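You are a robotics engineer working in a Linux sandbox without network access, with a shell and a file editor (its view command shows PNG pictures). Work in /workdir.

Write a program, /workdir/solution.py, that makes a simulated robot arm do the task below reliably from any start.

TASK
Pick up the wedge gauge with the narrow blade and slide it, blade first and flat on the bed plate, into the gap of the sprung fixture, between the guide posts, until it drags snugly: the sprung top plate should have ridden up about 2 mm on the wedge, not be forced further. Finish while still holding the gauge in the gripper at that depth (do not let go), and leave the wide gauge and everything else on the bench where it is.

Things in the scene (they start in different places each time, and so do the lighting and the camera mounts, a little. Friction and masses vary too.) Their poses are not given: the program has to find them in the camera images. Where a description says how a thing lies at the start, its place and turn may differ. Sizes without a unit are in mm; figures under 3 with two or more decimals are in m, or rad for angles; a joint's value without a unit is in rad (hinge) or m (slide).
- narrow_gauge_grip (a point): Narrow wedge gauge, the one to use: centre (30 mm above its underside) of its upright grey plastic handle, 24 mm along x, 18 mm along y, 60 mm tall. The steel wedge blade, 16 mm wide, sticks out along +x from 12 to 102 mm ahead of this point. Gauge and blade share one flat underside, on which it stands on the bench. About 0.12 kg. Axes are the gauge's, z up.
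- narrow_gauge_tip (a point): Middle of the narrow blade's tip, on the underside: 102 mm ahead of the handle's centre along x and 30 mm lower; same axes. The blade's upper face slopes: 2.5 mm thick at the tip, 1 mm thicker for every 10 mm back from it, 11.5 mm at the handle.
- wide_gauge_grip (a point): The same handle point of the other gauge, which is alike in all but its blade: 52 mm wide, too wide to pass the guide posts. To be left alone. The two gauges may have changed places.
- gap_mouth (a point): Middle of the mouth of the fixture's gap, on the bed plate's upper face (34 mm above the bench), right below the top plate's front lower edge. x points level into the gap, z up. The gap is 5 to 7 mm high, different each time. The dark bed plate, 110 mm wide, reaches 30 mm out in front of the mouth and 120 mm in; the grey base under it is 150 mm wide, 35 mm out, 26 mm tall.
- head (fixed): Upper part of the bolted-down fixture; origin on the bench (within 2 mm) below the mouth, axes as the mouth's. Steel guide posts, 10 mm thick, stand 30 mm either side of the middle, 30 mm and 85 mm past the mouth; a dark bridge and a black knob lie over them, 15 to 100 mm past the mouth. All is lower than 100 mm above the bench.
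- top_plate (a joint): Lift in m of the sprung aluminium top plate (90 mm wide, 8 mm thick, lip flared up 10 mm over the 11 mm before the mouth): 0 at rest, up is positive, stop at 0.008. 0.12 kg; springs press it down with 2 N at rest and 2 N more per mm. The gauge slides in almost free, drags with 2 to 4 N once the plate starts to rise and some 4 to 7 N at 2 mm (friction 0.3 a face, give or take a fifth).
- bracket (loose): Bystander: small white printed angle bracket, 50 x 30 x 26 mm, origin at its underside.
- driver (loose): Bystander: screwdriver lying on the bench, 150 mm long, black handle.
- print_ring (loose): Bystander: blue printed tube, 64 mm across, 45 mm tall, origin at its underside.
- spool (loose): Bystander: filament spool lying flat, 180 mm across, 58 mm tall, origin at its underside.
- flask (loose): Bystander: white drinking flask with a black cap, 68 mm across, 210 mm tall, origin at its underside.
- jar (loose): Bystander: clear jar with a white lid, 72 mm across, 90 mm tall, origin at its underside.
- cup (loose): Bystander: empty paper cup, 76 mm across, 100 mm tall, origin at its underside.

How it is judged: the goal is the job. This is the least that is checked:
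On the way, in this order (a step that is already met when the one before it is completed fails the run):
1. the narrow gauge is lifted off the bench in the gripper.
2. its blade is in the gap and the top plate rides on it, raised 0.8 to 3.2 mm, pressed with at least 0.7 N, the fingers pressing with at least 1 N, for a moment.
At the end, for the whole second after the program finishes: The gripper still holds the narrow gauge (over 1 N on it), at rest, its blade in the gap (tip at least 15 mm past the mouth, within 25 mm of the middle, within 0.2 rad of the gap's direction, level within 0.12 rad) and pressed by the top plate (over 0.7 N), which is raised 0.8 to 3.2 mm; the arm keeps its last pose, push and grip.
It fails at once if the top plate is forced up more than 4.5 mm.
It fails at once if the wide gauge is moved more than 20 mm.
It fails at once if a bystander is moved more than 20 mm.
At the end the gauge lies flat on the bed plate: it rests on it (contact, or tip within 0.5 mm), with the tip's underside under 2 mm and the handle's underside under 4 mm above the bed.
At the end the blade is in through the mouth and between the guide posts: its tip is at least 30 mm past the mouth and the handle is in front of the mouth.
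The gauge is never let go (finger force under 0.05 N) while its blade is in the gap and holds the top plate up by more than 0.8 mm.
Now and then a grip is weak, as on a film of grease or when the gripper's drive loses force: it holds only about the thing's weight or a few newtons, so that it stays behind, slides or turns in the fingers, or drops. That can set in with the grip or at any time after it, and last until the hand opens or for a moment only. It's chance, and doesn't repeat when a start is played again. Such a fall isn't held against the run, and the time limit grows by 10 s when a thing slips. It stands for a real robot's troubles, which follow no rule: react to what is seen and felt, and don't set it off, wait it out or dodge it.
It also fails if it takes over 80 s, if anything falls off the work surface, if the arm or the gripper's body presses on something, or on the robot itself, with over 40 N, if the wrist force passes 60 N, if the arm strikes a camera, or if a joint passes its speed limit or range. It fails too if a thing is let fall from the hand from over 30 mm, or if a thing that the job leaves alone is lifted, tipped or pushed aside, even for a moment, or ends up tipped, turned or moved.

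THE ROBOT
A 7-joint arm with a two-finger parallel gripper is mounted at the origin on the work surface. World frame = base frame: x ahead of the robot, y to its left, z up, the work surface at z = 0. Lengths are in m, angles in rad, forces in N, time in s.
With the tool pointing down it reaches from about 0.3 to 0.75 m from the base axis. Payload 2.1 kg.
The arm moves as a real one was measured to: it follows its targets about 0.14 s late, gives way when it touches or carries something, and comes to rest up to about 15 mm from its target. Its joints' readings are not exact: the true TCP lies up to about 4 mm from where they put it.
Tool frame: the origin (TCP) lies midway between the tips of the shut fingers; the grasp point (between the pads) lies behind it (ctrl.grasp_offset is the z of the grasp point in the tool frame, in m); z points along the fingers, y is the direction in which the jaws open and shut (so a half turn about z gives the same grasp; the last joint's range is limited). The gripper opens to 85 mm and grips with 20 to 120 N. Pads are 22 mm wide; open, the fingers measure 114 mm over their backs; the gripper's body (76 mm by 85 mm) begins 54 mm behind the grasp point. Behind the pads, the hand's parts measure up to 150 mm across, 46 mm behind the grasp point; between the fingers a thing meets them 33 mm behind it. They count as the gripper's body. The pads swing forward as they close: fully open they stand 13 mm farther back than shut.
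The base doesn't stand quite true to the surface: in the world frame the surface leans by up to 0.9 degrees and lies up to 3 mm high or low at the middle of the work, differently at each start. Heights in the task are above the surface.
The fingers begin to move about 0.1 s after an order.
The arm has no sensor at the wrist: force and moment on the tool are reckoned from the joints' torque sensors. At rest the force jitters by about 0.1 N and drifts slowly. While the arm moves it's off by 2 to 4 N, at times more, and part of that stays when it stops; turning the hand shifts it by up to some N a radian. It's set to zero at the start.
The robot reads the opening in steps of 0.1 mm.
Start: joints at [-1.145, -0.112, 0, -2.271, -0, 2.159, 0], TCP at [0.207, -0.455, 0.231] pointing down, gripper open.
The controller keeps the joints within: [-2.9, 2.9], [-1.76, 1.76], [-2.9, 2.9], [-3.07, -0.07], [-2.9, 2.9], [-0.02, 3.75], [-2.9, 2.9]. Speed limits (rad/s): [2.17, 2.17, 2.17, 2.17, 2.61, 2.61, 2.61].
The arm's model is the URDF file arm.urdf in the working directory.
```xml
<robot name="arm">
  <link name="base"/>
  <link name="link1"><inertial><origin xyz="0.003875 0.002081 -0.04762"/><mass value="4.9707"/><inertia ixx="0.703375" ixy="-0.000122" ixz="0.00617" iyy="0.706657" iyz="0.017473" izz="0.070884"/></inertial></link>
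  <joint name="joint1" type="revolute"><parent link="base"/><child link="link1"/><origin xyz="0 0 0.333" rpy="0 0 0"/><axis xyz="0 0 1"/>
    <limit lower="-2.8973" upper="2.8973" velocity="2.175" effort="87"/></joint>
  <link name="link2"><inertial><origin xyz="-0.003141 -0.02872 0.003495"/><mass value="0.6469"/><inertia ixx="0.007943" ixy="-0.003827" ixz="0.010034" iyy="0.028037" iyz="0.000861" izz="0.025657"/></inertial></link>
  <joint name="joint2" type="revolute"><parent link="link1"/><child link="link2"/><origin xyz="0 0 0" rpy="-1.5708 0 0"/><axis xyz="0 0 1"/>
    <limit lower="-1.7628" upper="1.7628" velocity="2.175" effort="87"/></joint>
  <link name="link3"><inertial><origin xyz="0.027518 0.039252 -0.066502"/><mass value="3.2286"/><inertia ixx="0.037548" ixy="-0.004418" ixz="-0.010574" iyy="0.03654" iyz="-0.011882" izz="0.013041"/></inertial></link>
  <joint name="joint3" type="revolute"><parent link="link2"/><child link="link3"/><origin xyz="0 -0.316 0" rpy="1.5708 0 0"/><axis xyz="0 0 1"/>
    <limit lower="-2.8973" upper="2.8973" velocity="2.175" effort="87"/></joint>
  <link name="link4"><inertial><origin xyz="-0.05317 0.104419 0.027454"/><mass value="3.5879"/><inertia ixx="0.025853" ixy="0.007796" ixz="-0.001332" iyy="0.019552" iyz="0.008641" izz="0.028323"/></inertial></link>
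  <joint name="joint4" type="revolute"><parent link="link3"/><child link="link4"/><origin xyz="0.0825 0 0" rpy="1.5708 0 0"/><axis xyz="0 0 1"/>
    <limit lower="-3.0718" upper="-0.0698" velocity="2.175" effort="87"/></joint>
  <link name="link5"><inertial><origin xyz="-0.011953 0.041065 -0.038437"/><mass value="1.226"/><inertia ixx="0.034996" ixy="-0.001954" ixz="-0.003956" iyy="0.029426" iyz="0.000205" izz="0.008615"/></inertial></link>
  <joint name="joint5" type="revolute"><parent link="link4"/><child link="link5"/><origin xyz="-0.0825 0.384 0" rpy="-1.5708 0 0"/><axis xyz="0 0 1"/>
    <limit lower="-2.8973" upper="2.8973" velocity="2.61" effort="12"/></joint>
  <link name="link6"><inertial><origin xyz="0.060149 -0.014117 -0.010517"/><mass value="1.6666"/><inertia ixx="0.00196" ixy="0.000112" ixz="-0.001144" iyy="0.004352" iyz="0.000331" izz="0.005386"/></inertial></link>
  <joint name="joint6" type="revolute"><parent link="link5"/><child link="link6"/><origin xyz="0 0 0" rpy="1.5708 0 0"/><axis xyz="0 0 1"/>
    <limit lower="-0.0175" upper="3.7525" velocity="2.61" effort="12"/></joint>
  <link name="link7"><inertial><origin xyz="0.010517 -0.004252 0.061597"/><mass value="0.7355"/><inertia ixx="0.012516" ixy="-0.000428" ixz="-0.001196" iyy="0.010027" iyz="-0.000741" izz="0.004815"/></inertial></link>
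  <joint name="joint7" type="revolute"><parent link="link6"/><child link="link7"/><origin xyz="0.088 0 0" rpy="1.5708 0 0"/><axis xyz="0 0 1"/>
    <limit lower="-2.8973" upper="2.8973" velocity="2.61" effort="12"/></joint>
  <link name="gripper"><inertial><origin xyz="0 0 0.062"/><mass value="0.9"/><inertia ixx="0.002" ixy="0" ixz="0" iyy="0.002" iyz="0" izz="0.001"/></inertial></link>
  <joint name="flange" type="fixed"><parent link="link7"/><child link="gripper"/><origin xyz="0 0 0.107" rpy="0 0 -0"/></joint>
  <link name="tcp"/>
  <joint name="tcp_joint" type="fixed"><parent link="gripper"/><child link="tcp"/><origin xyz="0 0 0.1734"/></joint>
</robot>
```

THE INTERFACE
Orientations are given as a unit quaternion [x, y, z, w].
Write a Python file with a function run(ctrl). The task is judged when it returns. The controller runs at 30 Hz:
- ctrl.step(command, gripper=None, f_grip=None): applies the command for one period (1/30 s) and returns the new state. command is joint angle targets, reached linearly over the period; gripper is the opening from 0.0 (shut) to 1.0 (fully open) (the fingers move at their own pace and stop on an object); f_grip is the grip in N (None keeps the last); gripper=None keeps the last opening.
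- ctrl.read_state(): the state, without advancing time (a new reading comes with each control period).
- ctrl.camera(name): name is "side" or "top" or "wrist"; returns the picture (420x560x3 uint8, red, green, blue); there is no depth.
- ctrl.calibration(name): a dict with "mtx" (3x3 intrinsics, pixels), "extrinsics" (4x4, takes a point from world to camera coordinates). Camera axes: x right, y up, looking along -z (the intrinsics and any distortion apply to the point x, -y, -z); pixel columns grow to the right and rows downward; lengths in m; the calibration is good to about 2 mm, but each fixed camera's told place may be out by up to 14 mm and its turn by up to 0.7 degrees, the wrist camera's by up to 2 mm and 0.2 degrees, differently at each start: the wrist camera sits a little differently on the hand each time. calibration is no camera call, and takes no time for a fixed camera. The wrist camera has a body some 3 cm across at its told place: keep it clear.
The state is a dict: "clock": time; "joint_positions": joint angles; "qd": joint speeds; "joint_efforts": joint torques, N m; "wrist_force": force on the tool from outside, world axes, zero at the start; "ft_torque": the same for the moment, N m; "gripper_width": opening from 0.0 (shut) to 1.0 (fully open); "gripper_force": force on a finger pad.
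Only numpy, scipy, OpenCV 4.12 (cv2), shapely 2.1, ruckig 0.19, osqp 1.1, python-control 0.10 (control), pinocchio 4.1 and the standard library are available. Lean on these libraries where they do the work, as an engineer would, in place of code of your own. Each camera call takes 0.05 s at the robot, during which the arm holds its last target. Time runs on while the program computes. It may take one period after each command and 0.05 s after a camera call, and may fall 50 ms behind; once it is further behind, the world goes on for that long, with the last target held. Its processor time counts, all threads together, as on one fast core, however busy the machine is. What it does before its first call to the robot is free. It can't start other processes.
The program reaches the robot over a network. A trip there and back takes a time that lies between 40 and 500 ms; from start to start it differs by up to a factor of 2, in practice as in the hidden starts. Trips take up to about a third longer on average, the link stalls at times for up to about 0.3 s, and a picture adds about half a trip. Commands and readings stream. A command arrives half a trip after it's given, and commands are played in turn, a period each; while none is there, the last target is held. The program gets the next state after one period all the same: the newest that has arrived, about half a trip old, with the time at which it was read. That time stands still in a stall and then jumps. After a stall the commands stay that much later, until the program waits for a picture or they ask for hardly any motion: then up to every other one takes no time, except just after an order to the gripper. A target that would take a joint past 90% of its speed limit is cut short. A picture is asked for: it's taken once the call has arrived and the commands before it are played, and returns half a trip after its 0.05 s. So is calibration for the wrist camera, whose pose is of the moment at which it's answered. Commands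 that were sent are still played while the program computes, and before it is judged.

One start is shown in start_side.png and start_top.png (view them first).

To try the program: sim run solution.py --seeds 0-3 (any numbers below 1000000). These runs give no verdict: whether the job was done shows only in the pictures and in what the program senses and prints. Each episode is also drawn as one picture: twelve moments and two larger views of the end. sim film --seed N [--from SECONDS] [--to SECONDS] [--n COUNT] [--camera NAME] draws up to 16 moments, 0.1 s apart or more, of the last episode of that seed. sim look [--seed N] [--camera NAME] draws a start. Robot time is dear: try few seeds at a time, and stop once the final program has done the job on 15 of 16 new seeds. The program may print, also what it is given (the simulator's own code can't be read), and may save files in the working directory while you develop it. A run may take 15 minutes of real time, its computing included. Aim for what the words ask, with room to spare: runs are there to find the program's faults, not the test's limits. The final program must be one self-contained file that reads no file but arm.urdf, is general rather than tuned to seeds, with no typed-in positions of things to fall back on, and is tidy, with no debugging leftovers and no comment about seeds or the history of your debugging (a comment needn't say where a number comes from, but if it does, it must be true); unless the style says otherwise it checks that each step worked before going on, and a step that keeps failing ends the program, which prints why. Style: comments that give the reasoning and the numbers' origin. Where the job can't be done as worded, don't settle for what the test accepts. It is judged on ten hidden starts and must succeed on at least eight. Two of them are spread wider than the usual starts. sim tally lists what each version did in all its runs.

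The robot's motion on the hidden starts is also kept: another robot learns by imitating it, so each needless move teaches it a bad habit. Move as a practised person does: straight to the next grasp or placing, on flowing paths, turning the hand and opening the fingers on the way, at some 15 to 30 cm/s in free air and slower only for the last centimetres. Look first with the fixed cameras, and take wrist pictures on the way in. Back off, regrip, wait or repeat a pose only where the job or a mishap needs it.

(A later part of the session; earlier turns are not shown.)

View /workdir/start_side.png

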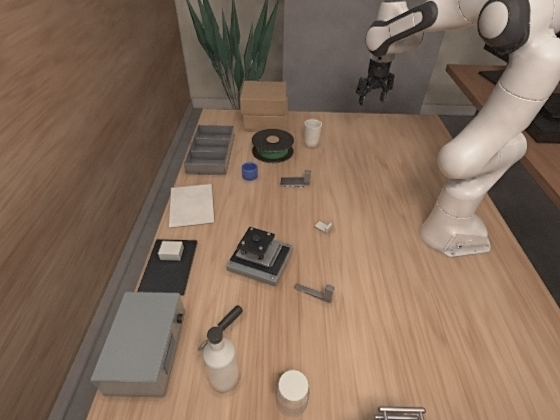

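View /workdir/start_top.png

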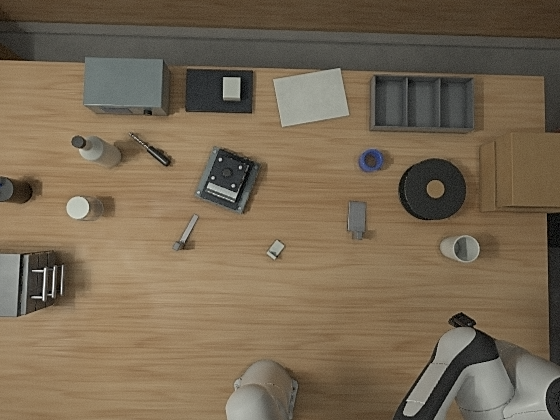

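```bash
cd /workdir && wc -l solution.py && sed -n 1,480p solution.py
```

```bash
cd /workdir && sed -n '481,$p' solution.py
```

```text
995 solution.py
"""Slide the narrow wedge gauge into the sprung fixture until the top plate has risen 2 mm.

The plan
  1. The fixed cameras give rough poses of the gauges and the fixture.
  2. A wrist picture on the way down gives the gauge's exact pose. The jaws close on the handle's
     front and back, so the pads fix the blade's pitch and take the drag by shape, not by friction.
     The hand leans sideways, which lets the wrist camera see blade and top plate from the side.
  3. A picture just before the mouth lines the blade up. One with the blade in, but still free,
     shows the height of the gap, and so roughly the depth at which the wedge meets the plate.
  4. One steady push follows. Sight alone can be 1 mm out on the gap and the force reading wanders
     by as much as the drag, so the two together tell where the drag sets in. The push ends 2 mm
     of rise beyond that, and a last picture confirms that the plate is up.
If the gauge slips or falls, it is found again, stood up if need be, and gripped afresh.

Lengths are in m unless marked MM. "Task" in a comment means the figure is from the task sheet.
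"""
from collections import namedtuple

import cv2
import numpy as np
import pinocchio as pin
from scipy.ndimage import convolve1d
from scipy.spatial.transform import Rotation

cv2.setNumThreads(1)  # all threads' time counts, so more of them gain nothing
MM = 1e-3
RATE = 30
UP = np.array([0., 0., 1.])
inv = np.linalg.inv


class Failure(Exception):
    """The job cannot go on."""


class Mishap(Exception):
    """A step went wrong in a way that a fresh grip may cure."""


# ------------------------------------------------------------------------------------ geometry

def frame(p=(0, 0, 0), R=np.eye(3)):
    T = np.eye(4)
    T[:3, :3], T[:3, 3] = R, p
    return T


def rot(x=0., y=0., z=0.):
    return pin.exp3(np.array([x, y, z], float))


def apply(T, points):
    return np.asarray(points) @ T[:3, :3].T + T[:3, 3]


def heading(T):
    return np.arctan2(T[1, 0], T[0, 0])


def wrap(angle):
    return (angle + np.pi) % (2 * np.pi) - np.pi


def levelled(T):
    return frame(T[:3, 3], rot(z=heading(T)))


def raised(T, height):
    return frame(height * UP) @ T


class Prism:
    """A four-cornered outline in x and z (mm, anticlockwise), drawn out evenly along y.

    radius: rounding of its edges.   shade: its brightness from above, the wood's being 1.
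    sense: +1 if it is brighter than what surrounds it, -1 if darker, 0 if either.
    rides: it rises with the top plate.   fitted: its edges are used, else it only hides others.
    """

    def __init__(self, outline, width, radius=0., shade=0., sense=0, rides=False, fitted=True):
        self.radius, self.shade, self.sense = radius * MM, shade, sense
        self.rides, self.fitted = rides, fitted
        xz = np.array(outline, float) * MM
        self.corners = np.array([[x, y * width * MM / 2, z] for y in (-1, 1) for x, z in xz])
        along = np.roll(xz, -1, 0) - xz
        along /= np.linalg.norm(along, axis=1)[:, None]
        self.normals = np.array([[dz, 0, -dx] for dx, dz in along] + [[0, -1, 0], [0, 1, 0]])
        self.offsets = (self.corners @ self.normals.T).max(0)
        self.edges = []  # two corners, and the two faces that meet between them
        for i in range(4):
            j = (i + 1) % 4
            self.edges += [(i, j, i, 4), (i + 4, j + 4, i, 5), (j, j + 4, i, j)]

    def hides(self, eye, points):
        """Which lines of sight pass through it? It is shrunk a little to let touching ones by."""
        room = self.offsets - 0.2 * MM - self.normals @ eye
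        rate = (points - eye) @ self.normals.T
        t = room / np.where(np.abs(rate) < 1e-12, 1e-12, rate)
        return np.where(rate < 0, t, 0).max(1) < np.where(rate >= 0, t, 1).min(1)


def box(x0, x1, z0, z1, width, **more):
    return Prism([(x0, z0), (x1, z0), (x1, z1), (x0, z1)], width, **more)


# Sizes are the task's. Those it leaves out (roundings, the lip's thickness, the far ends of base
# and top plate, the bridge's width and height) were matched to wrist pictures.
TIP = np.array([102 * MM, 0, 0])
TIP_THICKNESS, SLOPE = 2.5 * MM, 0.1
BED_HEIGHT, LEAST_GAP, MID_GAP, MOST_GAP = 34 * MM, 5 * MM, 6 * MM, 7 * MM

# A gauge's frame: under the middle of the handle, x along the blade.
HANDLE = box(-12, 12, 0, 60, 18, radius=3)
WEDGE = [(12, 0), (102, 0), (102, 2.5), (12, 11.5)]
NARROW, WIDE = [HANDLE, Prism(WEDGE, 16)], [HANDLE, Prism(WEDGE, 52)]


def gauge_model(_opening):
    return NARROW


def fixture_model(opening=MID_GAP):
    """Base, bed, top plate, lip and bridge in the mouth's frame, the plate `opening` above the bed."""
    g = opening / MM
    return [box(-35, 125, -34, -8, 150, radius=2, shade=0.7),
            box(-30, 120, -8, 0, 110, radius=0.4, shade=0.3, sense=-1),
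            box(0, 100, g, g + 8, 90, radius=0.4, shade=0.9, sense=1, rides=True),
            Prism([(-11, g + 10), (0, g), (2, g + 2.2), (-9, g + 12.2)], 90,
                  radius=0.4, shade=0.9, sense=1, rides=True),
            box(15, 100, 42, 53, 90, shade=0.3, fitted=False)]


# ------------------------------------------------------------------------------------ pictures

class View:
    """A picture together with the pose of the camera that took it."""

    def __init__(self, image, mtx, pose):
        self.mtx, self.pose = mtx, pose
        self.rgb = image.astype(np.float32)
        soft = cv2.GaussianBlur(self.rgb, (0, 0), 0.7)
        self.light = soft.mean(2)
        # The wood stays warm in colour in light and in shadow, while the parts are grey.
        # Most of every picture is wood, so an upper percentile gives the wood's own warmth.
        warmth = (soft[..., 0] - soft[..., 2]) / (3 * self.light + 20)
        wood = np.percentile(warmth[::4, ::4], 70)
        self.grey = np.clip(1 - warmth / wood, 0, 1).astype(np.float32)
        self.free = np.zeros(image.shape[:2], np.uint8)  # 1 where nothing is known to be in the way
        self.free[4:-4, 4:-4] = 1
        self.per_metre = mtx[0, 0] / pose[2, 3]  # pixels on the bench, if it looks straight down

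    def project(self, points):
        c, K = (points - self.pose[:3, 3]) @ self.pose[:3, :3], self.mtx
        return np.stack([K[0, 2] - K[0, 0] * c[..., 0] / c[..., 2],
                         K[1, 2] + K[1, 1] * c[..., 1] / c[..., 2]], -1)

    def at_height(self, pixel, z):
        K, eye = self.mtx, self.pose[:3, 3]
        ray = [(pixel[0] - K[0, 2]) / K[0, 0], (K[1, 2] - pixel[1]) / K[1, 1], -1]
        ray = self.pose[:3, :3] @ ray
        return eye + ray * (z - eye[2]) / ray[2]

    def hull(self, points):
        return cv2.convexHull(self.project(points).astype(np.float32))[:, 0]

    def blank(self, layer, model, T, margin=4):
        """Zero one of the view's layers over a model's silhouette and `margin` pixels round it."""
        for part in model:
            outline = np.round(self.hull(apply(T, part.corners))).astype(np.int32)
            cv2.fillConvexPoly(layer, outline, 0)
            cv2.polylines(layer, [outline], True, 0, 2 * margin)


def sample(image, pixels):
    pixels = pixels.astype(np.float32)
    return cv2.remap(image, pixels[..., 0], pixels[..., 1], cv2.INTER_LINEAR)


# ------------------------------------------------------------- rough poses, from the fixed cameras

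def disc(size):
    return cv2.getStructuringElement(cv2.MORPH_ELLIPSE, (int(size) | 1,) * 2)


def match_outline(view, model, T, reach, shaded=False):
    """Slide a drawing of the model up to `reach` pixels over the picture: (correlation, pose)."""
    hulls = [view.hull(apply(T, part.corners)) for part in model]
    low = np.floor(np.vstack(hulls).min(0)).astype(int) - 5
    w, h = np.ceil(np.vstack(hulls).max(0)).astype(int) + 6 - low
    drawing = np.zeros((4 * h, 4 * w, 2), np.float32)  # drawn fourfold for smooth edges
    for part, hull in zip(model, hulls):
        cv2.fillConvexPoly(drawing, np.round((hull - low) * 4 + 1.5).astype(np.int32), (1, part.shade))
    drawing = cv2.resize(drawing, (w, h), interpolation=cv2.INTER_AREA)
    outline, shades = cv2.split(cv2.GaussianBlur(drawing, (0, 0), 1))
    window = (w + 2 * reach, h + 2 * reach), tuple(low + (np.array([w, h]) - 1) / 2)
    # Only the outline and a band round it are compared, so that neighbours don't spoil the match.
    band = cv2.dilate((outline > 0.3).astype(np.float32), disc(9))
    scores = cv2.matchTemplate(cv2.getRectSubPix(view.grey, *window), outline, cv2.TM_CCOEFF_NORMED, mask=band)
    scores[~(np.abs(scores) <= 1)] = 0  # a blank patch has no correlation
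    if shaded:  # the pattern inside the outline tells it from other things of its size
        inside = np.s_[h // 5:-(h // 5), w // 5:-(w // 5)]
        light = cv2.getRectSubPix(view.light, *window)
        scores = (scores + cv2.matchTemplate(light[inside], shades[inside], cv2.TM_CCOEFF_NORMED)) / 2
    _, score, _, best = cv2.minMaxLoc(cv2.resize(scores, None, fx=3, fy=3, interpolation=cv2.INTER_CUBIC))
    shift = (np.array(best) - 1) / 3 - reach
    return score, frame(view.at_height(view.project(T[:3, 3]) + shift, T[2, 3]), T[:3, :3])


def best_of(matches):
    return max(matches, key=lambda match: match[0], default=(-1, None))


def match_turned(view, model, T, most, reach):
    """As match_outline, and also turning it up to `most` rad either way."""
    return best_of(match_outline(view, model, frame(T[:3, 3], rot(z=turn) @ T[:3, :3]), reach)
                   for turn in np.linspace(-most, most, 13))


def in_reach(p):
    """The arm's reach with the tool down is 0.3 to 0.75 m (task); this allows a little more."""
    return p[0] > 0.15 and 0.26 < np.hypot(p[0], p[1]) < 0.82


def find_fixture(top):
    """Try the fixture's drawing on every large dark patch, at every turn the arm could serve."""
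    dark = top.grey * (top.light < np.median(top.light[top.grey < 0.1]))
    filled = cv2.blur(dark, (int(0.13 * top.per_metre),) * 2)
    model, matches = fixture_model(), []
    while filled.max() > 0.35:
        pixel = cv2.minMaxLoc(filled)[3]
        cv2.circle(filled, pixel, int(0.1 * top.per_metre), 0, -1)
        centre = top.at_height(pixel, BED_HEIGHT)
        if in_reach(centre):
            for yaw in np.linspace(-1.4, 1.4, 15):
                T = frame(centre, rot(z=yaw)) @ frame([-45 * MM, 0, 0])  # from its middle to its mouth
                matches.append(match_outline(top, model, T, 14, shaded=True))
    score, T = best_of(matches)
    if score < 0.5:
        raise Failure("nothing in the top picture looks like the fixture")
    return match_turned(top, model, T, 0.15, 4)[1]


# How a gauge can come to rest, as poses over the bench: standing; on either side, half the
# handle's width up; or with its blade propped on the fixture (26 to 34 mm over some 100 mm).
STANDING = frame()
ATTITUDES = [STANDING, frame(9 * MM * UP, rot(x=np.pi / 2)), frame(9 * MM * UP, rot(x=-np.pi / 2)),
             frame(3 * MM * UP, rot(y=-0.3))]


def find_gauge(top, side, model, attitudes=(STANDING,)):
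    """The poses at which a gauge matches a long grey patch in both pictures, the best first.

    From above, its ends look much alike and the screwdriver resembles it. From the side it is
    smaller and fainter, so that counts half as much, but its upright handle shows.
    """
    width = np.ptp(model[1].corners[:, 1]) + 20 * MM
    slim = cv2.morphologyEx(top.grey, cv2.MORPH_TOPHAT, disc(width * top.per_metre))
    count, labels, stats, centres = cv2.connectedComponentsWithStats((slim > 0.25).astype(np.uint8))
    matches = []
    for i in range(1, count):
        centre = top.at_height(centres[i], 0)
        if stats[i, cv2.CC_STAT_AREA] < 500 * (MM * top.per_metre) ** 2 or not in_reach(centre):
            continue
        rows, columns = np.nonzero(labels == i)
        variances, axes = np.linalg.eigh(np.cov(columns, rows))
        if not 0.06 < np.sqrt(12 * variances[1]) / top.per_metre < 0.17:  # a gauge is 114 mm long
            continue
        along = top.at_height(centres[i] + axes[:, 1], 0) - centre
        for yaw in np.arctan2(along[1], along[0]) + np.array([0, np.pi]):
            for attitude in attitudes:
                # Lying on its side it is an L, whose long axis runs some 0.35 rad off the blade.
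                T = frame(centre, rot(z=yaw - 0.35 * attitude[2, 1])) @ frame([-40 * MM, 0, 0]) @ attitude
                score, T = match_turned(top, model, T, 0.24, 10)
                matches.append(((2 * score + match_outline(side, model, T, 12)[0]) / 3, T))
    return [T for score, T in sorted(matches, key=lambda match: -match[0]) if score > 0.55]


# -------------------------------------------------------------- exact poses, from the wrist camera

class Edges:
    """Points every few mm along those edges of a model that the camera can see."""

    def __init__(self, view, model, T, spacing=4 * MM):
        eye = apply(inv(T), view.pose[:3, 3])
        rows = []
        for part in (part for part in model if part.fitted):
            facing = part.normals @ eye > part.offsets
            for a, b, f, g in part.edges:
                rim = facing[f] != facing[g]  # on the part's silhouette
                if not (rim or facing[f] and part.radius < MM):  # well rounded inner edges show no line
                    continue
                A, B = part.corners[a], part.corners[b]
                length = np.linalg.norm(B - A)
                n = int((length - 2 * part.radius - MM) / spacing)
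                along, out = (B - A) / length, part.normals[f] + part.normals[g]
                across = np.cross(along, A - eye)
                across *= np.copysign(1, across @ out) / np.linalg.norm(across)
                points = (A + B) / 2 + np.outer((np.arange(n) - (n - 1) / 2) * spacing, along)
                points += part.radius * (across - out)  # where the line of sight grazes the rounding
                # Highlights on their bevels shift the inner edges, and the plate's upper rim lies
                # against wood or base, brighter or darker: both count for little. The points of
                # one edge share its errors, so those of a long edge count for less each.
                sure = rim and not (part.rides and out[2] > 0)
                worth = (3 if sure else 0.75) / np.sqrt(n + 2)
                traits = np.r_[along, across, rim, part.rides, part.sense * sure, worth, model.index(part)]
                rows.append(np.c_[points, np.tile(traits, (n, 1))])
        rows = np.vstack(rows)
        hidden = [part.hides(eye, rows[:, :3]) & (rows[:, -1] != i) for i, part in enumerate(model)]
        rows = rows[~np.any(hidden, axis=0)]
        self.points, along, across = rows[:, :3], rows[:, 3:6], rows[:, 6:9]
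        self.rim, self.rides, self.sense, self.worth = rows[:, 9:13].T
        self.pixels = view.project(apply(T, self.points))
        self.tangents = view.project(apply(T, self.points + MM * along)) - self.pixels
        self.tangents /= np.linalg.norm(self.tangents, axis=1)[:, None]
        outward = view.project(apply(T, self.points + MM * across)) - self.pixels
        self.normals = self.tangents[:, ::-1] * [1, -1]
        self.normals *= np.sign((self.normals * outward).sum(1))[:, None]
        self.free = sample(view.free, self.pixels[None])[0] > 0

    def sensitivity(self, view, T):
        """Pixels of motion along each normal, per unit of x, y, z, roll, pitch, yaw and opening."""
        motions = [np.tile(axis, (len(self.points), 1)) for axis in np.eye(3)]
        motions += [np.cross(axis, self.points) for axis in np.eye(3)] + [np.outer(self.rides, UP)]
        moved = view.project(apply(T, self.points + 1e-5 * np.array(motions))) - self.pixels
        return (moved * self.normals).sum(2).T / 1e-5

    def peaks(self, view, radius):
        """Place and strength of the picture's edges, in half-pixel steps along each normal."""
        steps = np.arange(-radius - 1.5, radius + 1.51, 0.5)
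        line = self.pixels[:, None] + steps[:, None] * self.normals[:, None]
        # Averaging along the edge evens out wood grain and brushed metal.
        profile = sum(sample(view.rgb, line + t * self.tangents[:, None]) for t in (-4, -2, 0, 2, 4)) / 5
        drop = profile[:, :-4] - profile[:, 4:]
        slope = np.linalg.norm(drop, axis=2) * (self.sense[:, None] * drop.sum(2) >= 0)
        left, mid, right = slope[:, :-2], slope[:, 1:-1], slope[:, 2:]
        contrast = (mid / (profile[:, 3:-3].mean(2) + 40) / 0.15) ** 1.5
        strength = ((mid > left) & (mid >= right)) * contrast / (1 + contrast)  # glare counts no more
        vertex = 0.25 * (right - left) / np.maximum(2 * mid - left - right, 1e-6)
        return steps[3:-3] + np.clip(vertex, -0.25, 0.25), strength * (self.free * self.worth)[:, None]


def grid(x=0., y=0., z=0., yaw=0., pivot=(0, 0, 0)):
    """Small moves out to the given limits, spaced so that one lands within a few pixels."""
    def span(limit, step):
        return step * np.arange(-round(limit / step), round(limit / step) + 1)

    shifts = np.stack(np.meshgrid(span(x, 3 * MM), span(y, 3 * MM), span(z, 4 * MM)), -1).reshape(-1, 3)
    blocks = []
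    for R in (rot(z=turn) for turn in span(yaw, 0.06)):
        blocks.append(np.tile(frame(pivot - R @ pivot, R), (len(shifts), 1, 1)))
        blocks[-1][:, :3, 3] += shifts
    return np.concatenate(blocks)


def search(view, model, T, moves):
    """Three distinct poses T @ move whose edges best meet steps in greyness and brightness."""
    edges = Edges(view, model, T, 6 * MM)
    poses = T @ moves
    pixels = view.project(edges.points @ poses[:, :3, :3].transpose(0, 2, 1) + poses[:, None, :3, 3])
    layers = cv2.GaussianBlur(np.dstack([view.grey, np.log(view.light + 20)]), (0, 0), 2)
    drop = sample(layers, pixels - 4 * edges.normals) - sample(layers, pixels + 4 * edges.normals)
    contrast = np.where(edges.sense, edges.sense * drop[..., 1], 0.5 * np.abs(drop[..., 1]))
    merit = np.tanh(drop[..., 0] / 0.3) * edges.rim + np.tanh(contrast / 0.3) - 0.2
    score = (merit * sample(view.free, pixels) * edges.worth).sum(1)
    best = []
    for _ in range(3):
        i = score.argmax()
        best.append(poses[i])
        score[np.abs(pixels[:, ::8] - pixels[i, ::8]).mean((1, 2)) < 4] = -np.inf
    return best


# support: to compare fits to one picture.   share: how much of the visible edges was found, 0 to 1.
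Fit = namedtuple("Fit", "support pose opening share")
TRIALS = np.random.default_rng(0).standard_normal((8000, 7)).astype(np.float32)
TRIAL_LIMITS = np.array([2.5 * MM, 2.5 * MM, 3 * MM, 0.04, 0.02, 0.025, MM])


def refine(view, build, T, guess, spread, expected):
    """Fit pose and plate opening to the picture's edges, starting at T, held towards the guess."""
    opening = expected

    def drift():
        off = inv(guess) @ T
        return np.r_[off[:3, 3], pin.log3(off[:3, :3]), opening - expected]

    # Parallel edges lie only a few pixels apart and would trap a least-squares fit, so a dense
    # cloud of nearby poses is scored first, on the edge profiles.
    edges, reach = Edges(view, build(opening), T), 24
    strength = edges.peaks(view, reach)[1][edges.free]
    merit = np.max([np.roll(strength, k, 1) * (1 - (k / 5) ** 2) for k in range(-4, 5)], axis=0)
    trials = TRIALS * np.minimum(spread, TRIAL_LIMITS).astype(np.float32)
    J = edges.sensitivity(view, T)[edges.free].astype(np.float32)
    score = -0.25 * np.square((drift() + trials) / spread).sum(1)
    for row, index in zip(merit, np.einsum("pk,tk->pt", 2 * J, trials) + (2 * reach + 0.5)):
        score += row.take(index.astype(int), mode="clip")
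    x = trials[score.argmax()].astype(float)

    pull = np.diag(spread ** -2.)
    for radius in (5, 4, 3, 3, 3):
        T, opening = T @ frame(x[:3], rot(*x[3:6])), opening + x[6]
        edges = Edges(view, build(opening), T)
        places, strength = edges.peaks(view, radius)
        nearest = np.arange(len(places)), (strength * np.exp(-(places / radius) ** 2)).argmax(1)
        offsets, strength, J = places[nearest], strength[nearest], edges.sensitivity(view, T)
        x = np.zeros(7)
        for _ in range(4):  # reweighted least squares, so that stray edges drop out
            agree = strength / (1 + ((offsets - J @ x) / (0.5 * radius)) ** 2) ** 2
            weighted = J.T * agree / (0.25 * radius) ** 2
            x = np.linalg.solve(weighted @ J + pull, weighted @ offsets - pull @ drift())
    T, opening = T @ frame(x[:3], rot(*x[3:6])), opening + x[6]
    return Fit(agree.sum() - 0.25 * np.square(drift() / spread).sum(), T, opening,
               agree.sum() / max(edges.worth @ edges.free, 5))


def locate(view, build, guess, moves, spread, opening=MID_GAP):
    """The best fit near a guess. `spread` is the guess's doubt in x, y, z (mm), roll, pitch, yaw
    (rad) and opening (mm); `moves`, if given, is a grid over which to search first."""
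    spread = np.array(spread) * [MM, MM, MM, 1, 1, 1, MM]
    starts = [guess] if moves is None else search(view, build(opening), guess, moves)
    return best_of(refine(view, build, T, guess, spread, opening) for T in starts)


# ------------------------------------------------------------------------------------- the arm

MODEL = pin.buildModelFromUrdf("arm.urdf")
DATA = MODEL.createData()
TCP, FLANGE = MODEL.getFrameId("tcp"), MODEL.getFrameId("gripper")
FULL_OPENING = 85 * MM
CATCH_UP = 0.7       # s until the readings show the last command: the longest trip and a third (task)
BLOCKED_FORCE = 22.  # N: the 7 N of drag, the press on the bed and the reading's error stay below it
TOOL_DOWN = rot(x=np.pi)

# The arm acts as springs in the joints and at the flange, working against dry friction: left to
# itself it stops up to 0.03 rad short. These figures were matched to a logged free-air run. Adding
# the springs' expected stretch to each target brings the hand to within about 2 mm, with no
# feedback loop across the slow link.
JOINT_STIFFNESS = np.diag([40., 30, 50, 25, 35, 25, 10])
JOINT_DAMPING = np.diag([4.8, 6.5, 5, 5.5, 3, 2, 1])
FLANGE_STIFFNESS = np.diag([400., 400, 400, 15, 15, 15])
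FLANGE_DAMPING = np.diag([37., 37, 37, 2, 2, 2])
FRICTION = np.array([1.2, 1.4, 0.5, 0.85, 0.89, 0.36, 0.39])
BIAS = np.array([-0.54, 0.26, -0.15, -0.5, 0.01, -0.12, 0.03])
ROTOR_INERTIA, GRAVITY_SHORTFALL, HAND_EXTRA_WEIGHT = 0.042, 0.017, 1.5

# The parts of a finger that show in the wrist picture, in the tool frame with the jaws shut, and
# how far their middle lies from the jaws' plane: the pad and the links behind it.
FINGER = [(box(-11, 11, -50, 0, 11), 5.5 * MM), (box(-14, 14, -75, -49, 60), 28 * MM)]


def fk(q):
    pin.framesForwardKinematics(MODEL, DATA, q)
    return DATA.oMf[TCP].homogeneous.copy()


def jacobian(q, at=TCP):
    return pin.computeFrameJacobian(MODEL, DATA, q, at, pin.LOCAL_WORLD_ALIGNED)


def ik(T, q, margin=0.06):
    """Newton's method from q. Joint 3 is left alone, which keeps the elbow up."""
    q, used = q.copy(), [0, 1, 3, 4, 5, 6]
    for _ in range(20):
        now = fk(q)
        error = np.r_[T[:3, 3] - now[:3, 3], pin.log3(T[:3, :3] @ now[:3, :3].T)]
        if np.abs(error).max() < 1e-6:
            if np.all((q > MODEL.lowerPositionLimit + margin) & (q < MODEL.upperPositionLimit - margin)):
                return q
            break
        q[used] += np.clip(np.linalg.solve(jacobian(q)[:, used], error), -0.2, 0.2)
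    raise Failure("the hand cannot reach %s as it must be turned" % np.round(T[:3, 3], 3))


def to_vector(T):
    """Position, tilts about the world's x and y, and yaw. Yaw is taken within a half turn of the
    arm's bearing, so that interpolating it never winds the last joint through its stop."""
    about_x, about_y, yaw = Rotation.from_matrix(T[:3, :3] @ TOOL_DOWN).as_euler("XYZ")
    bearing = np.arctan2(T[1, 3], T[0, 3])
    return np.r_[T[:3, 3], about_x, about_y, bearing + wrap(yaw - bearing)]
```

```text

def to_pose(v):
    return frame(v[:3], rot(x=v[3]) @ rot(y=v[4]) @ rot(z=v[5]) @ TOOL_DOWN)


def reachable(T):
    bearing = np.arctan2(T[1, 3], T[0, 3])
    try:  # from a posture with the tool down at mid reach
        ik(T, np.array([bearing, 0.2, 0, -2.3, 0, 2.5, bearing - to_vector(T)[5]]), margin=0.12)
    except Failure:
        return False
    return True


class Arm:
    def __init__(self, ctrl):
        self.ctrl = ctrl
        told = ctrl.calibration("wrist")
        self.state = ctrl.read_state()
        self.mtx = told["mtx"]
        self.camera = inv(self.pose) @ inv(told["extrinsics"])  # in the tool frame
        self.command = self.state["joint_positions"].copy()
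        self.payload = 0.

    @property
    def pose(self):
        return fk(self.state["joint_positions"])

    @property
    def width(self):
        return self.state["gripper_width"] * FULL_OPENING

    @property
    def grip(self):
        return self.state["gripper_force"]

    def fixed_views(self):
        views = []
        for name in ("top", "side"):
            told = self.ctrl.calibration(name)
            views.append(View(self.ctrl.camera(name), told["mtx"], inv(told["extrinsics"])))
        top, side = views
        # A gauge's flanks mirror the wood, so from the side a change in brightness counts as well.
        around = cv2.medianBlur(side.light.astype(np.uint8), 41).clip(1)
        side.grey = np.minimum(side.grey + np.abs(1 - side.light / around), np.float32(0.6))
        return top, side

    def wrist_view(self):
        """A picture is taken once all commands are played, so the state after it gives its pose."""
        image = self.ctrl.camera("wrist")
        self.state = self.ctrl.read_state()
        view = View(image, self.mtx, self.pose @ self.camera)
        for part, middle in FINGER:
            for side in (-1, 1):
                view.blank(view.free, [part], self.pose @ frame([0, side * (self.width / 2 + middle), 0]), 3)
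        return view

    def step(self, **gripper):
        self.state = self.ctrl.step(self.command, **gripper)

    def wait(self, seconds, until=lambda: False):
        for _ in range(round(seconds * RATE)):
            if until():
                return
            self.step()

    def plan(self, legs, blend):
        """Joint positions per period along straight legs (pose, speed), with the start, the
        corners and the stop smoothed over `blend` seconds. The hand turns at 1.1 rad/s at most."""
        q = self.state["joint_positions"]
        nodes, times = [to_vector(fk(q))], [0.]
        for T, speed in legs:
            nodes.append(to_vector(T))
            shift, turn = np.linalg.norm((nodes[-1] - nodes[-2]).reshape(2, 3), axis=1)
            times.append(times[-1] + max(shift / speed, turn / 1.1, 0.02))
        half = int(blend * RATE / 2)
        ticks = np.arange(-half, np.ceil(times[-1] * RATE) + half + 2) / RATE
        path = np.transpose([np.interp(ticks, times, column) for column in np.transpose(nodes)])
        # A straight line past the base would fold the elbow to its stop, so the path bows outward.
        least = min(0.4, *(np.hypot(node[0], node[1]) for node in nodes))
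        path[:, :2] *= np.maximum(least / np.hypot(path[:, 0], path[:, 1]), 1)[:, None]
        window = np.hanning(2 * half + 3)[1:-1]
        joints = []
        for v in convolve1d(path, window / window.sum(), axis=0, mode="nearest"):
            q = ik(to_pose(v), q)
            joints.append(q)
        joints = np.array(joints)
        # Slow the whole move if a joint would pass 70% of its speed limit.
        haste = (np.abs(np.diff(joints, axis=0)) * RATE / MODEL.velocityLimit).max() / 0.7
        return resample(joints, np.arange(0, len(joints), 1 / haste)) if haste > 1 else joints

    def commands(self, joints, load):
        """The targets that make the arm follow `joints` and exert load(pose, velocity)."""
        speeds = np.gradient(joints, axis=0) * RATE
        accelerations = np.gradient(speeds, axis=0) * RATE
        sliding = convolve1d(np.tanh(speeds / 0.006), [0.25, 0.5, 0.25], axis=0, mode="nearest")
        for q, v, a, direction in zip(joints, speeds, accelerations, sliding):
            J = jacobian(q, FLANGE)
            gravity = pin.computeGeneralizedGravity(MODEL, DATA, q).copy()
            torque = pin.rnea(MODEL, DATA, q, v, a) - gravity + ROTOR_INERTIA * a
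            torque += (JOINT_DAMPING + J.T @ FLANGE_DAMPING @ J) @ v + FRICTION * direction
            torque += BIAS + GRAVITY_SHORTFALL * gravity + (HAND_EXTRA_WEIGHT + self.payload) * J[2]
            if load:
                torque += jacobian(q).T @ load(fk(q), jacobian(q)[:3] @ v)
            yield q + np.linalg.solve(JOINT_STIFFNESS + J.T @ FLANGE_STIFFNESS @ J, torque)

    def move(self, legs, blend, load=None, alarm=lambda: None, enough=lambda pose: False, **gripper):
        """Follow the legs. Brake along the path if enough(pose) holds where that would end, or if
        the hand is blocked or alarm() gives a reason; those two are raised as a mishap."""
        joints, blocked = self.plan(legs, blend), 0
        for k, self.command in enumerate(self.commands(joints, load)):
            self.step(**gripper)
            gripper = {}
            blocked = blocked + 1 if np.linalg.norm(self.state["wrist_force"]) > BLOCKED_FORCE else 0
            reason = alarm() or ("the hand met something" if blocked > 3 else None)
            braking = resample(joints, k + np.cumsum([1, 0.9, 0.7, 0.5, 0.3, 0.1, 0, 0, 0]))
            if reason or enough(fk(braking[-1])):
                for self.command in self.commands(braking, load):
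                    self.step()
                if reason:
                    self.wait(CATCH_UP)
                    raise Mishap(reason)
                return


def resample(rows, places):
    return np.transpose([np.interp(places, np.arange(len(rows)), column) for column in rows.T])


# ------------------------------------------------------------------------------------- the job

LEAN = 0.27             # shows the plate's rise (over a pixel per mm) and keeps the base in view
JAWS_OPEN = 44 * MM     # 10 mm spare on each side of the handle; no more, as things stand close by
GRIP_FORCE = 70
GAUGE_WEIGHT = 1.2      # N (task)
LOOK_BACK = 95 * MM     # how far short of the grasp the hand stops to look
PRESS = 5.              # N onto the bed, more than the error in height can undo at about 1 N/mm
WANTED_LIFT = 2 * MM
GIVE = 0.2 * MM         # of the contacts: the drag was found to build up over 2 mm of travel
STEEL_FRICTION = 0.3    # task
SLACK = 5.              # N of grip, below which the drag could prise the jaws open
CLEAR_HEIGHT = 0.105    # fingertips above the fixture and the cup (task)
LEAST_SHARE = 0.3
ATTEMPTS = 6


def depth_for(thickness):
    """How far the tip is past the mouth when the wedge is this thick there."""
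    return (thickness - TIP_THICKNESS) / SLOPE


def plate_force(depth, gap):
    """The top plate's weight and springs on the wedge: 3.2 N, and 2 N more per mm (task)."""
    squeeze = SLOPE * (depth - depth_for(gap))
    return (3.2 + 2 * squeeze / MM) * np.clip(squeeze / GIVE, 0, 1)


def grip_pose(side, lean=LEAN):
    """The tool in the gauge's frame, leaning towards the gauge's left (side +1) or right (-1).
    The pads cover the handle's upper 27 mm, so the front finger passes above the plate's lip."""
    R = rot(z=-side * np.pi / 2) @ rot(y=-lean) @ TOOL_DOWN
    return frame(46 * MM * UP, R) @ frame([0, 0, 14 * MM])


def is_standing(gauge):
    return gauge[2, 2] > 0.7


def choose_grip(gauge):
    """The first grip that the joints allow, of those that suit the way the gauge rests."""
    if is_standing(gauge):
        # Lean towards the middle of the bench, away from the tall things at its ends. Near the
        # middle lean left, which shows more of the fixture.
        side = 1 if gauge[1, 3] < 0.08 else -1
        grips = [grip_pose(side), grip_pose(-side)]
    else:
        # Come in 45 or 60 degrees above the handle's top end, the pads just clear of the bench.
        # Standing the gauge up then leaves the hand leaning as far the other way.
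        side = np.sign(gauge[2, 1])
        grips = [frame([0, side * 12 * MM, 0]) @ grip_pose(side, np.radians(lean)) for lean in (45, 60)]
    for grip in grips:
        if all(reachable(gauge @ grip @ frame([0, 0, -back])) for back in (0, LOOK_BACK)):
            return grip
    raise Failure("the gauge lies where the hand cannot grip it")


class Job:
    def __init__(self, ctrl):
        self.arm = arm = Arm(ctrl)
        self.start = arm.pose
        self.top, self.side = arm.fixed_views()
        self.fixture = find_fixture(self.top)
        self.wide = next(iter(find_gauge(self.top, self.side, WIDE)), None)
        self.candidates = find_gauge(self.top, self.side, NARROW)[:3]  # for the wrist camera to try
        self.guesses = []       # where the gauge may be, while it is not in the hand
        self.held = None        # its pose in the tool frame, while it is
        self.as_gripped = None  # the same, at the moment the jaws closed
        self.top_error = None   # the wrist camera's position of a thing less the top camera's
        self.bench = 0.         # the height of the bench
        self.gap = MID_GAP      # as last estimated
        self.readings = {}      # time: hand pose and force, while the blade slides inward

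    # --- picking up

    def sight(self, guesses):
        """Move to where the hand looks down its line of approach, and find the gauge from there."""
        arm, hand = self.arm, self.arm.pose
        legs = [(guesses[0] @ choose_grip(guesses[0]) @ frame([0, 0, -LOOK_BACK]), 0.3)]
        if hand[2, 3] < CLEAR_HEIGHT:
            legs.insert(0, (raised(hand, CLEAR_HEIGHT - hand[2, 3]), 0.2))
        arm.move(legs, 0.7, gripper=JAWS_OPEN / FULL_OPENING, f_grip=GRIP_FORCE)
        view, fits, fell = arm.wrist_view(), [], len(guesses) > 1
        # The top camera may be out by 14 mm and 0.7 degrees (task), some 30 mm at the bench.
        moves = grid(33 * MM, 33 * MM, yaw=0.36 if fell else 0.12, pivot=(40 * MM, 0, 0))
        for guess in guesses:
            attitude = inv(levelled(guess)) @ guess
            propped = guess[2, 0] > 0.1
            doubt = np.array([[30, 30, 5], [0.05, 0.1, 0.2] if propped else [0.01, 0.01, 0.2]])
            spread = np.r_[np.sqrt(doubt ** 2 @ attitude[:3, :3] ** 2).ravel(), 1]  # in the gauge's axes
            fits.append(locate(view, gauge_model, guess, inv(attitude) @ moves @ attitude, spread))
        fit = best_of(fits)
        # In trials true fits had shares over 0.55, and matches to a part of the gauge about 0.4.
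        if fit.share < 0.48:
            raise Mishap("the wrist camera does not find the gauge where it was expected")
        return fit.pose

    def pick(self):
        """Look at the gauge on the way in, grip it, and check the grip."""
        arm = self.arm
        guesses, self.guesses = self.guesses, []
        gauge = self.sight(guesses)
        grip = choose_grip(guesses[0])
        if is_standing(gauge) != is_standing(guesses[0]):  # it needs another line of approach
            grip = choose_grip(gauge)
            gauge = self.sight([gauge])
        if self.top_error is None:  # the first sighting
            for view in (self.top, self.side):  # what is left is the bench without this gauge
                view.blank(view.grey, NARROW, guesses[0], 6)
            # The top camera's error is much the same at the fixture as here.
            self.top_error = (gauge - guesses[0])[:3, 3] * [1, 1, 0]
            self.bench = gauge[2, 3]
            self.fixture[:3, 3] += self.top_error + self.bench / 2 * UP
        hand = gauge @ grip
        arm.move([(hand @ frame([0, 0, -45 * MM]), 0.17), (hand @ frame([0, 0, -10 * MM]), 0.15),
                  (hand, 0.06)], 0.4)
        arm.step(gripper=0.)
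        arm.wait(2, until=lambda: arm.width < 26 * MM and arm.grip > SLACK or arm.width < 15 * MM)
        if not 20 * MM < arm.width < 26 * MM:  # the handle is 24 mm long and the pads give a little
            raise Mishap("the jaws closed to %.0f mm, not on the handle" % (arm.width / MM))
        # Closing centres the handle between the pads and squares it to them.
        held = inv(arm.pose) @ gauge
        along = np.array([0, np.sign(held[1, 0]), 0])
        across = held[:3, 1] * [1, 0, 1]
        across /= np.linalg.norm(across)
        self.held = frame(held[:3, 3] * [1, 0, 1], np.c_[along, across, np.cross(along, across)])
        self.as_gripped, arm.payload = self.held, GAUGE_WEIGHT
        if gauge[2, 2] < np.cos(0.1):
            raise Mishap("the gauge was not standing, and has to be stood up for a proper grip")

    def dropped(self):
        """Whether the jaws have closed past the handle. If so, note where it must have come down."""
        if self.held is not None and self.arm.width < 19 * MM:
            below = levelled(self.arm.pose @ self.held)
            below[2, 3] = self.bench
            self.guesses = [below @ attitude for attitude in ATTITUDES]
            self.held, self.arm.payload = None, 0.
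        return "the gauge slipped out of the fingers" if self.held is None else None

    def move_gauge(self, legs, blend, **more):
        """As Arm.move, with poses for the gauge, watching the grip."""
        self.arm.move([(T @ inv(self.held), speed) for T, speed in legs], blend, alarm=self.dropped, **more)

    # --- bringing it to the mouth

    def tip_at(self, x, y=0., z=0.):
        """The gauge's pose, square to the fixture, that puts its tip at this point of the mouth's frame."""
        return self.fixture @ frame(np.array([x, y, z]) - TIP)

    def tip(self, hand=None):
        """The tip in the mouth's frame, for this pose of the hand or else its present one."""
        return apply(inv(self.fixture) @ (self.arm.pose if hand is None else hand) @ self.held, TIP)

    def carry_height(self, start, end):
        """Low, so that a dropped gauge stays upright, yet clear of the 26 mm bracket even if it
        slides the pads' 27 mm; higher if the wide gauge's 60 mm handle may be on the way."""
        if self.wide is not None:
            swept = [apply(T, [x, 0, 0])[:2] for T in (start, end) for x in (-0.04, TIP[0])]
            handle = (self.wide[:3, 3] + self.top_error)[:2]
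            if cv2.pointPolygonTest(cv2.convexHull(np.float32(swept) / MM), tuple(handle / MM), True) < -35:
                return self.bench + 56 * MM
        return self.bench + 75 * MM

    def carry(self):
        """Lift the gauge and bring its tip over the bed, 7 mm short of the lip and 12 mm up."""
        start, end = self.arm.pose @ self.held, self.tip_at(-18 * MM, z=12 * MM)
        height = self.carry_height(start, end)
        legs = [(raised(start, height - start[2, 3]), 0.16)]
        # Go round the lip's corner (45 mm out) if the straight line would not clear it.
        x, y, _ = self.tip()
        over = height - self.fixture[2, 3]
        if abs(y) > 80 * MM and x > -60 * MM:
            legs.append((self.tip_at(-35 * MM, np.sign(y) * 70 * MM, over), 0.25))
            x, y = -35 * MM, np.sign(y) * 70 * MM
        last = min(1, 25 * MM / np.hypot(x + 18 * MM, y))  # the part of the way taken slowly
        legs += [(self.tip_at(-18 * MM + last * min(x + 18 * MM, 0) - 4 * MM, last * y, over), 0.25), (end, 0.1)]
        self.move_gauge(legs, 0.5)

    def look(self):
        """Take a wrist picture, and check that the gauge is still held."""
        view = self.arm.wrist_view()
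        if self.dropped():
            raise Mishap(self.dropped())
        if self.arm.grip < SLACK:
            raise Mishap("the grip has gone slack")
        return view

    def fit_held(self, view):
        """Update the gauge's pose in the hand. As the fixture is measured in the same picture,
        the errors of the camera's mount and of the joints cancel between the two."""
        hand, free = self.arm.pose, view.free.copy()
        view.blank(view.free, fixture_model()[2:], self.fixture)
        # Either it sits as before or, which has to fit clearly better, it has slid along the pads.
        expected = hand @ self.held
        still = locate(view, gauge_model, expected, None, [1.5, 2, 2, 0.008, 0.004, 0.004, 1])
        slid = locate(view, gauge_model, expected, grid(y=3 * MM, z=24 * MM),
                      [1.5, 2, 12, 0.02, 0.004, 0.004, 1])
        gauge = slid if slid.support > 1.1 * still.support else still
        if gauge.share < LEAST_SHARE:
            raise Mishap("the gauge is not seen to sit in the fingers")
        self.held = inv(hand) @ gauge.pose
        # Up to half the pads' overlap, a shift is simply allowed for.
        if np.linalg.norm((self.held - self.as_gripped)[:3, 3]) > 13 * MM:
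            raise Mishap("the gauge has shifted in the fingers")
        view.free = free

    def fit_fixture(self, view, moves, spread, opening=MID_GAP):
        """Update the fixture's pose from a wrist view, and return the top plate's opening."""
        view.blank(view.free, NARROW, self.arm.pose @ self.held)
        fit = locate(view, fixture_model, self.fixture, moves, spread, opening)
        if fit.share < LEAST_SHARE:
            raise Mishap("the wrist camera does not find the fixture where it was expected")
        self.fixture = fit.pose
        return fit.opening

    # --- sliding it in

    def slide(self, legs, enough=lambda hand: False):
        """Move with the blade pressed onto the bed, allowing for the drag, and keep the readings."""
        fixture, held = self.fixture, self.held

        def load(hand, velocity):
            depth = apply(inv(fixture) @ hand @ held, TIP)[0]
            press = PRESS * np.clip(0.5 + depth / (10 * MM), 0, 1)  # the tip lands at the mouth
            plate = plate_force(depth, self.gap)
            # The push against friction fades as the move ends, so that the gauge cannot creep on.
            friction = STEEL_FRICTION * (press + 2 * plate) * np.tanh(velocity @ fixture[:3, 0] / 0.002)
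            force = fixture[:3, :3] @ [friction + SLOPE * plate, 0, -press]
            # Acting in the middle of the stretch that lies on the bed, it also levels the blade.
            lever = hand[:3, :3] @ apply(held, TIP - [np.clip(depth + 30 * MM, 0, 0.1) / 2, 0, 0])
            return np.r_[force, np.cross(lever, force)]

        def note(hand):
            state = self.arm.state
            speed = jacobian(state["joint_positions"])[:3] @ state["qd"] @ fixture[:3, 0]
            if speed > 0.008 and self.tip()[0] > 8 * MM:  # sliding inward, the landing over
                self.readings[state["clock"]] = self.arm.pose, state["wrist_force"]
            return enough(hand)

        self.move_gauge(legs, 0.4, load=load, enough=note)

    def enter(self):
        """Line up, lay the blade on the bed and run it in as far as it is sure to go freely.
        Returns the gap as seen from there."""
        view = self.look()
        self.fit_held(view)
        # From here too little of the fixture may show to tell its height and slight tilt, so
        # these are held close to what is expected.
        self.fit_fixture(view, grid(24 * MM, 21 * MM, yaw=0.06), [20, 20, 1, 0.004, 0.004, 0.1, 1])
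        self.readings, free_depth = {}, depth_for(LEAST_GAP)
        # The tip must be below 2.5 mm at the mouth; before that, the lip's flare leaves more room.
        self.slide([(self.tip_at(max(self.tip()[0], -9 * MM), z=3 * MM), 0.07),
                    (self.tip_at(4 * MM), 0.045), (self.tip_at(free_depth), 0.05)])
        view = self.look()
        self.fit_held(view)
        # The blade now lies on the bed, which gives the bed's height better than the picture does.
        self.fixture = raised(self.fixture, self.tip()[2])
        seen_gap = self.fit_fixture(view, grid(3 * MM, 9 * MM), [5, 6, 1, 0.012, 0.01, 0.02, 1])
        depth, off_middle, _ = self.tip()
        # The posts leave 17 mm on either side of the blade.
        if abs(depth - free_depth) > 10 * MM or abs(off_middle) > 12 * MM:
            raise Mishap("the blade did not run into the gap")
        return seen_gap

    def weigh_gap(self, seen_gap):
        """Estimate the gap: each possible one is weighed by how near it is to the one seen, and by
        how well the drag it would cause explains the forces so far."""
        gaps = np.linspace(LEAST_GAP - 0.2 * MM, MOST_GAP + 0.2 * MM, 49)
        misfit = ((gaps - np.clip(seen_gap, LEAST_GAP, MOST_GAP)) / (0.6 * MM)) ** 2
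        if self.readings:
            times = np.array(list(self.readings))
            hands, forces = map(np.array, zip(*self.readings.values()))
            depths = apply(inv(self.fixture), (hands @ self.held @ np.r_[TIP, 1])[:, :3])[:, 0]
            drags = (2 * STEEL_FRICTION + SLOPE) * plate_force(depths, gaps[:, None])
            errors = -forces @ self.fixture[:3, 0] - drags
            # As logged in slow moves: 0.35 N of jitter, 1.2 N that wanders within about a second,
            # and an unknown offset. Only a sharp step of the right size counts as the plate.
            noise = 0.35 ** 2 * np.eye(len(times)) + 1.2 ** 2 * np.exp(-np.abs(times[:, None] - times)) + 100
            misfit += (errors.T * np.linalg.solve(noise, errors.T)).sum(0)
        self.gap = np.average(gaps, weights=np.exp((misfit.min() - misfit) / 2))

    def seat(self, seen_gap):
        """Push on until the plate has risen 2 mm. Returns that rise as felt and as seen."""
        def deep_enough(hand):
            self.weigh_gap(seen_gap)
            return self.tip(hand)[0] >= depth_for(self.gap + GIVE + WANTED_LIFT)

        # The push is slow because the readings come up to half a second late. It is planned for
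        # the widest gap, which would lift the narrowest one's plate by less than the 4.5 mm allowed.
        self.weigh_gap(seen_gap)
        self.slide([(self.tip_at(depth_for(MOST_GAP + GIVE + WANTED_LIFT), z=min(self.tip()[2], 0)), 0.02)],
                   deep_enough)
        for retries_left in (2, 1, 0):
            view = self.look()
            self.weigh_gap(seen_gap)
            felt = SLOPE * (self.tip()[0] - depth_for(self.gap + GIVE))
            if abs(felt - WANTED_LIFT) < 0.5 * MM:
                break
            if not retries_left:
                raise Failure("the blade will not seat: the plate is up by %.1f mm" % (felt / MM))
            self.slide([(self.tip_at(depth_for(self.gap + GIVE + WANTED_LIFT), z=min(self.tip()[2], 0)), 0.02)])
        # The fixture is held to its last pose, so that both pictures share their errors.
        seen = self.fit_fixture(view, None, [0.7, 0.7, 0.7, 0.003, 0.003, 0.004, 1.5],
                                seen_gap + WANTED_LIFT) - seen_gap
        pitch = (inv(self.fixture) @ self.arm.pose @ self.held)[2, 0]
        if seen < 0.5 * MM or abs(pitch) > 0.025:
            raise Failure("the last picture does not confirm the job: plate up %.1f mm, blade %.3f rad "
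                          "off flat" % (seen / MM, pitch))
        return felt, seen

    # --- after a mishap

    def free_spot(self):
        """The nearest pose, well in front of the mouth, with room for the gauge, hand and camera."""
        room = cv2.distanceTransform((self.top.grey < 0.35).astype(np.uint8), cv2.DIST_L2, 3)
        camera = apply(inv(self.held), self.arm.camera[:3, 3]) * [1, 1, 0]
        points, needed = [[0, 0, 0], TIP / 2, TIP, camera, 1.5 * camera], np.array([60, 35, 35, 50, 50]) * MM

        def merit(T):
            pixels = self.top.project(apply(T, points) - self.top_error)
            spare = min((sample(room, pixels[None])[0] / self.top.per_metre - needed).min(),
                        -40 * MM - apply(inv(self.fixture) @ T, TIP)[0], 0)
            return 20 * spare - np.linalg.norm((T - self.arm.pose)[:2, 3])

        return max((frame([x, y, self.bench]) for x in np.linspace(0.36, 0.54, 10)
                    for y in np.linspace(-0.3, 0.3, 31)), key=merit)

    def set_down(self):
        """Draw the blade out if it is in the gap, and stand the gauge on a free part of the bench."""
        depth, off_middle, height = self.tip()
        if depth > -12 * MM and abs(off_middle) < 50 * MM and height < 20 * MM:
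            self.slide([(self.tip_at(-8 * MM, z=min(height, 0)), 0.05), (self.tip_at(-22 * MM, z=8 * MM), 0.05)])
            self.arm.wait(CATCH_UP)
        start, spot = self.arm.pose @ self.held, self.free_spot()
        height = self.carry_height(start, spot)
        # It aims 3 mm too low, as the bench's height is known no better and the arm gives way.
        self.move_gauge([(raised(start, height - start[2, 3]), 0.15), (raised(spot, height - self.bench), 0.2),
                         (raised(spot, 10 * MM), 0.15), (raised(spot, -3 * MM), 0.04)], 0.5)
        self.release()
        self.guesses = [spot]

    def release(self):
        self.arm.step(gripper=JAWS_OPEN / FULL_OPENING)
        self.arm.wait(1.5, until=lambda: self.arm.width > JAWS_OPEN - 5 * MM)
        self.held, self.arm.payload = None, 0.

    def survey(self):
        """Clear the fixed cameras' view, and find the gauge as what is new in their pictures."""
        self.release()
        hand = self.arm.pose
        self.arm.move([(raised(hand, max(0.15 - hand[2, 3], 0)), 0.2), (self.start, 0.3)], 0.7)
        top, side = self.arm.fixed_views()
        for view, before in ((top, self.top), (side, self.side)):
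            view.grey = np.maximum(view.grey - before.grey, 0)
        found = find_gauge(top, side, NARROW, ATTITUDES)
        if not found:
            raise Failure("the gauge cannot be found again")
        self.guesses = [frame(self.top_error + self.bench * UP) @ found[0]]

    def do(self):
        for _ in range(ATTEMPTS):
            try:
                if self.held is not None:
                    self.set_down()
                if self.top_error is None:  # not yet seen from close by
                    if not self.candidates:
                        raise Failure("the narrow gauge cannot be found")
                    self.guesses = [self.candidates.pop(0)]
                elif not self.guesses:
                    self.survey()
                self.pick()
                self.carry()
                return self.seat(self.enter())
            except Mishap as mishap:
                print("Mishap:", mishap)
        raise Failure("still no success after %d attempts" % ATTEMPTS)


def run(ctrl):
    try:
        job = Job(ctrl)
        felt, seen = job.do()
        print("Done: gap %.1f mm, blade %.0f mm in, top plate up %.1f mm by feel and %.1f mm by sight."
              % (job.gap / MM, job.tip()[0] / MM, felt / MM, seen / MM))
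    except Failure as failure:
        print("Stopped:", failure)
```

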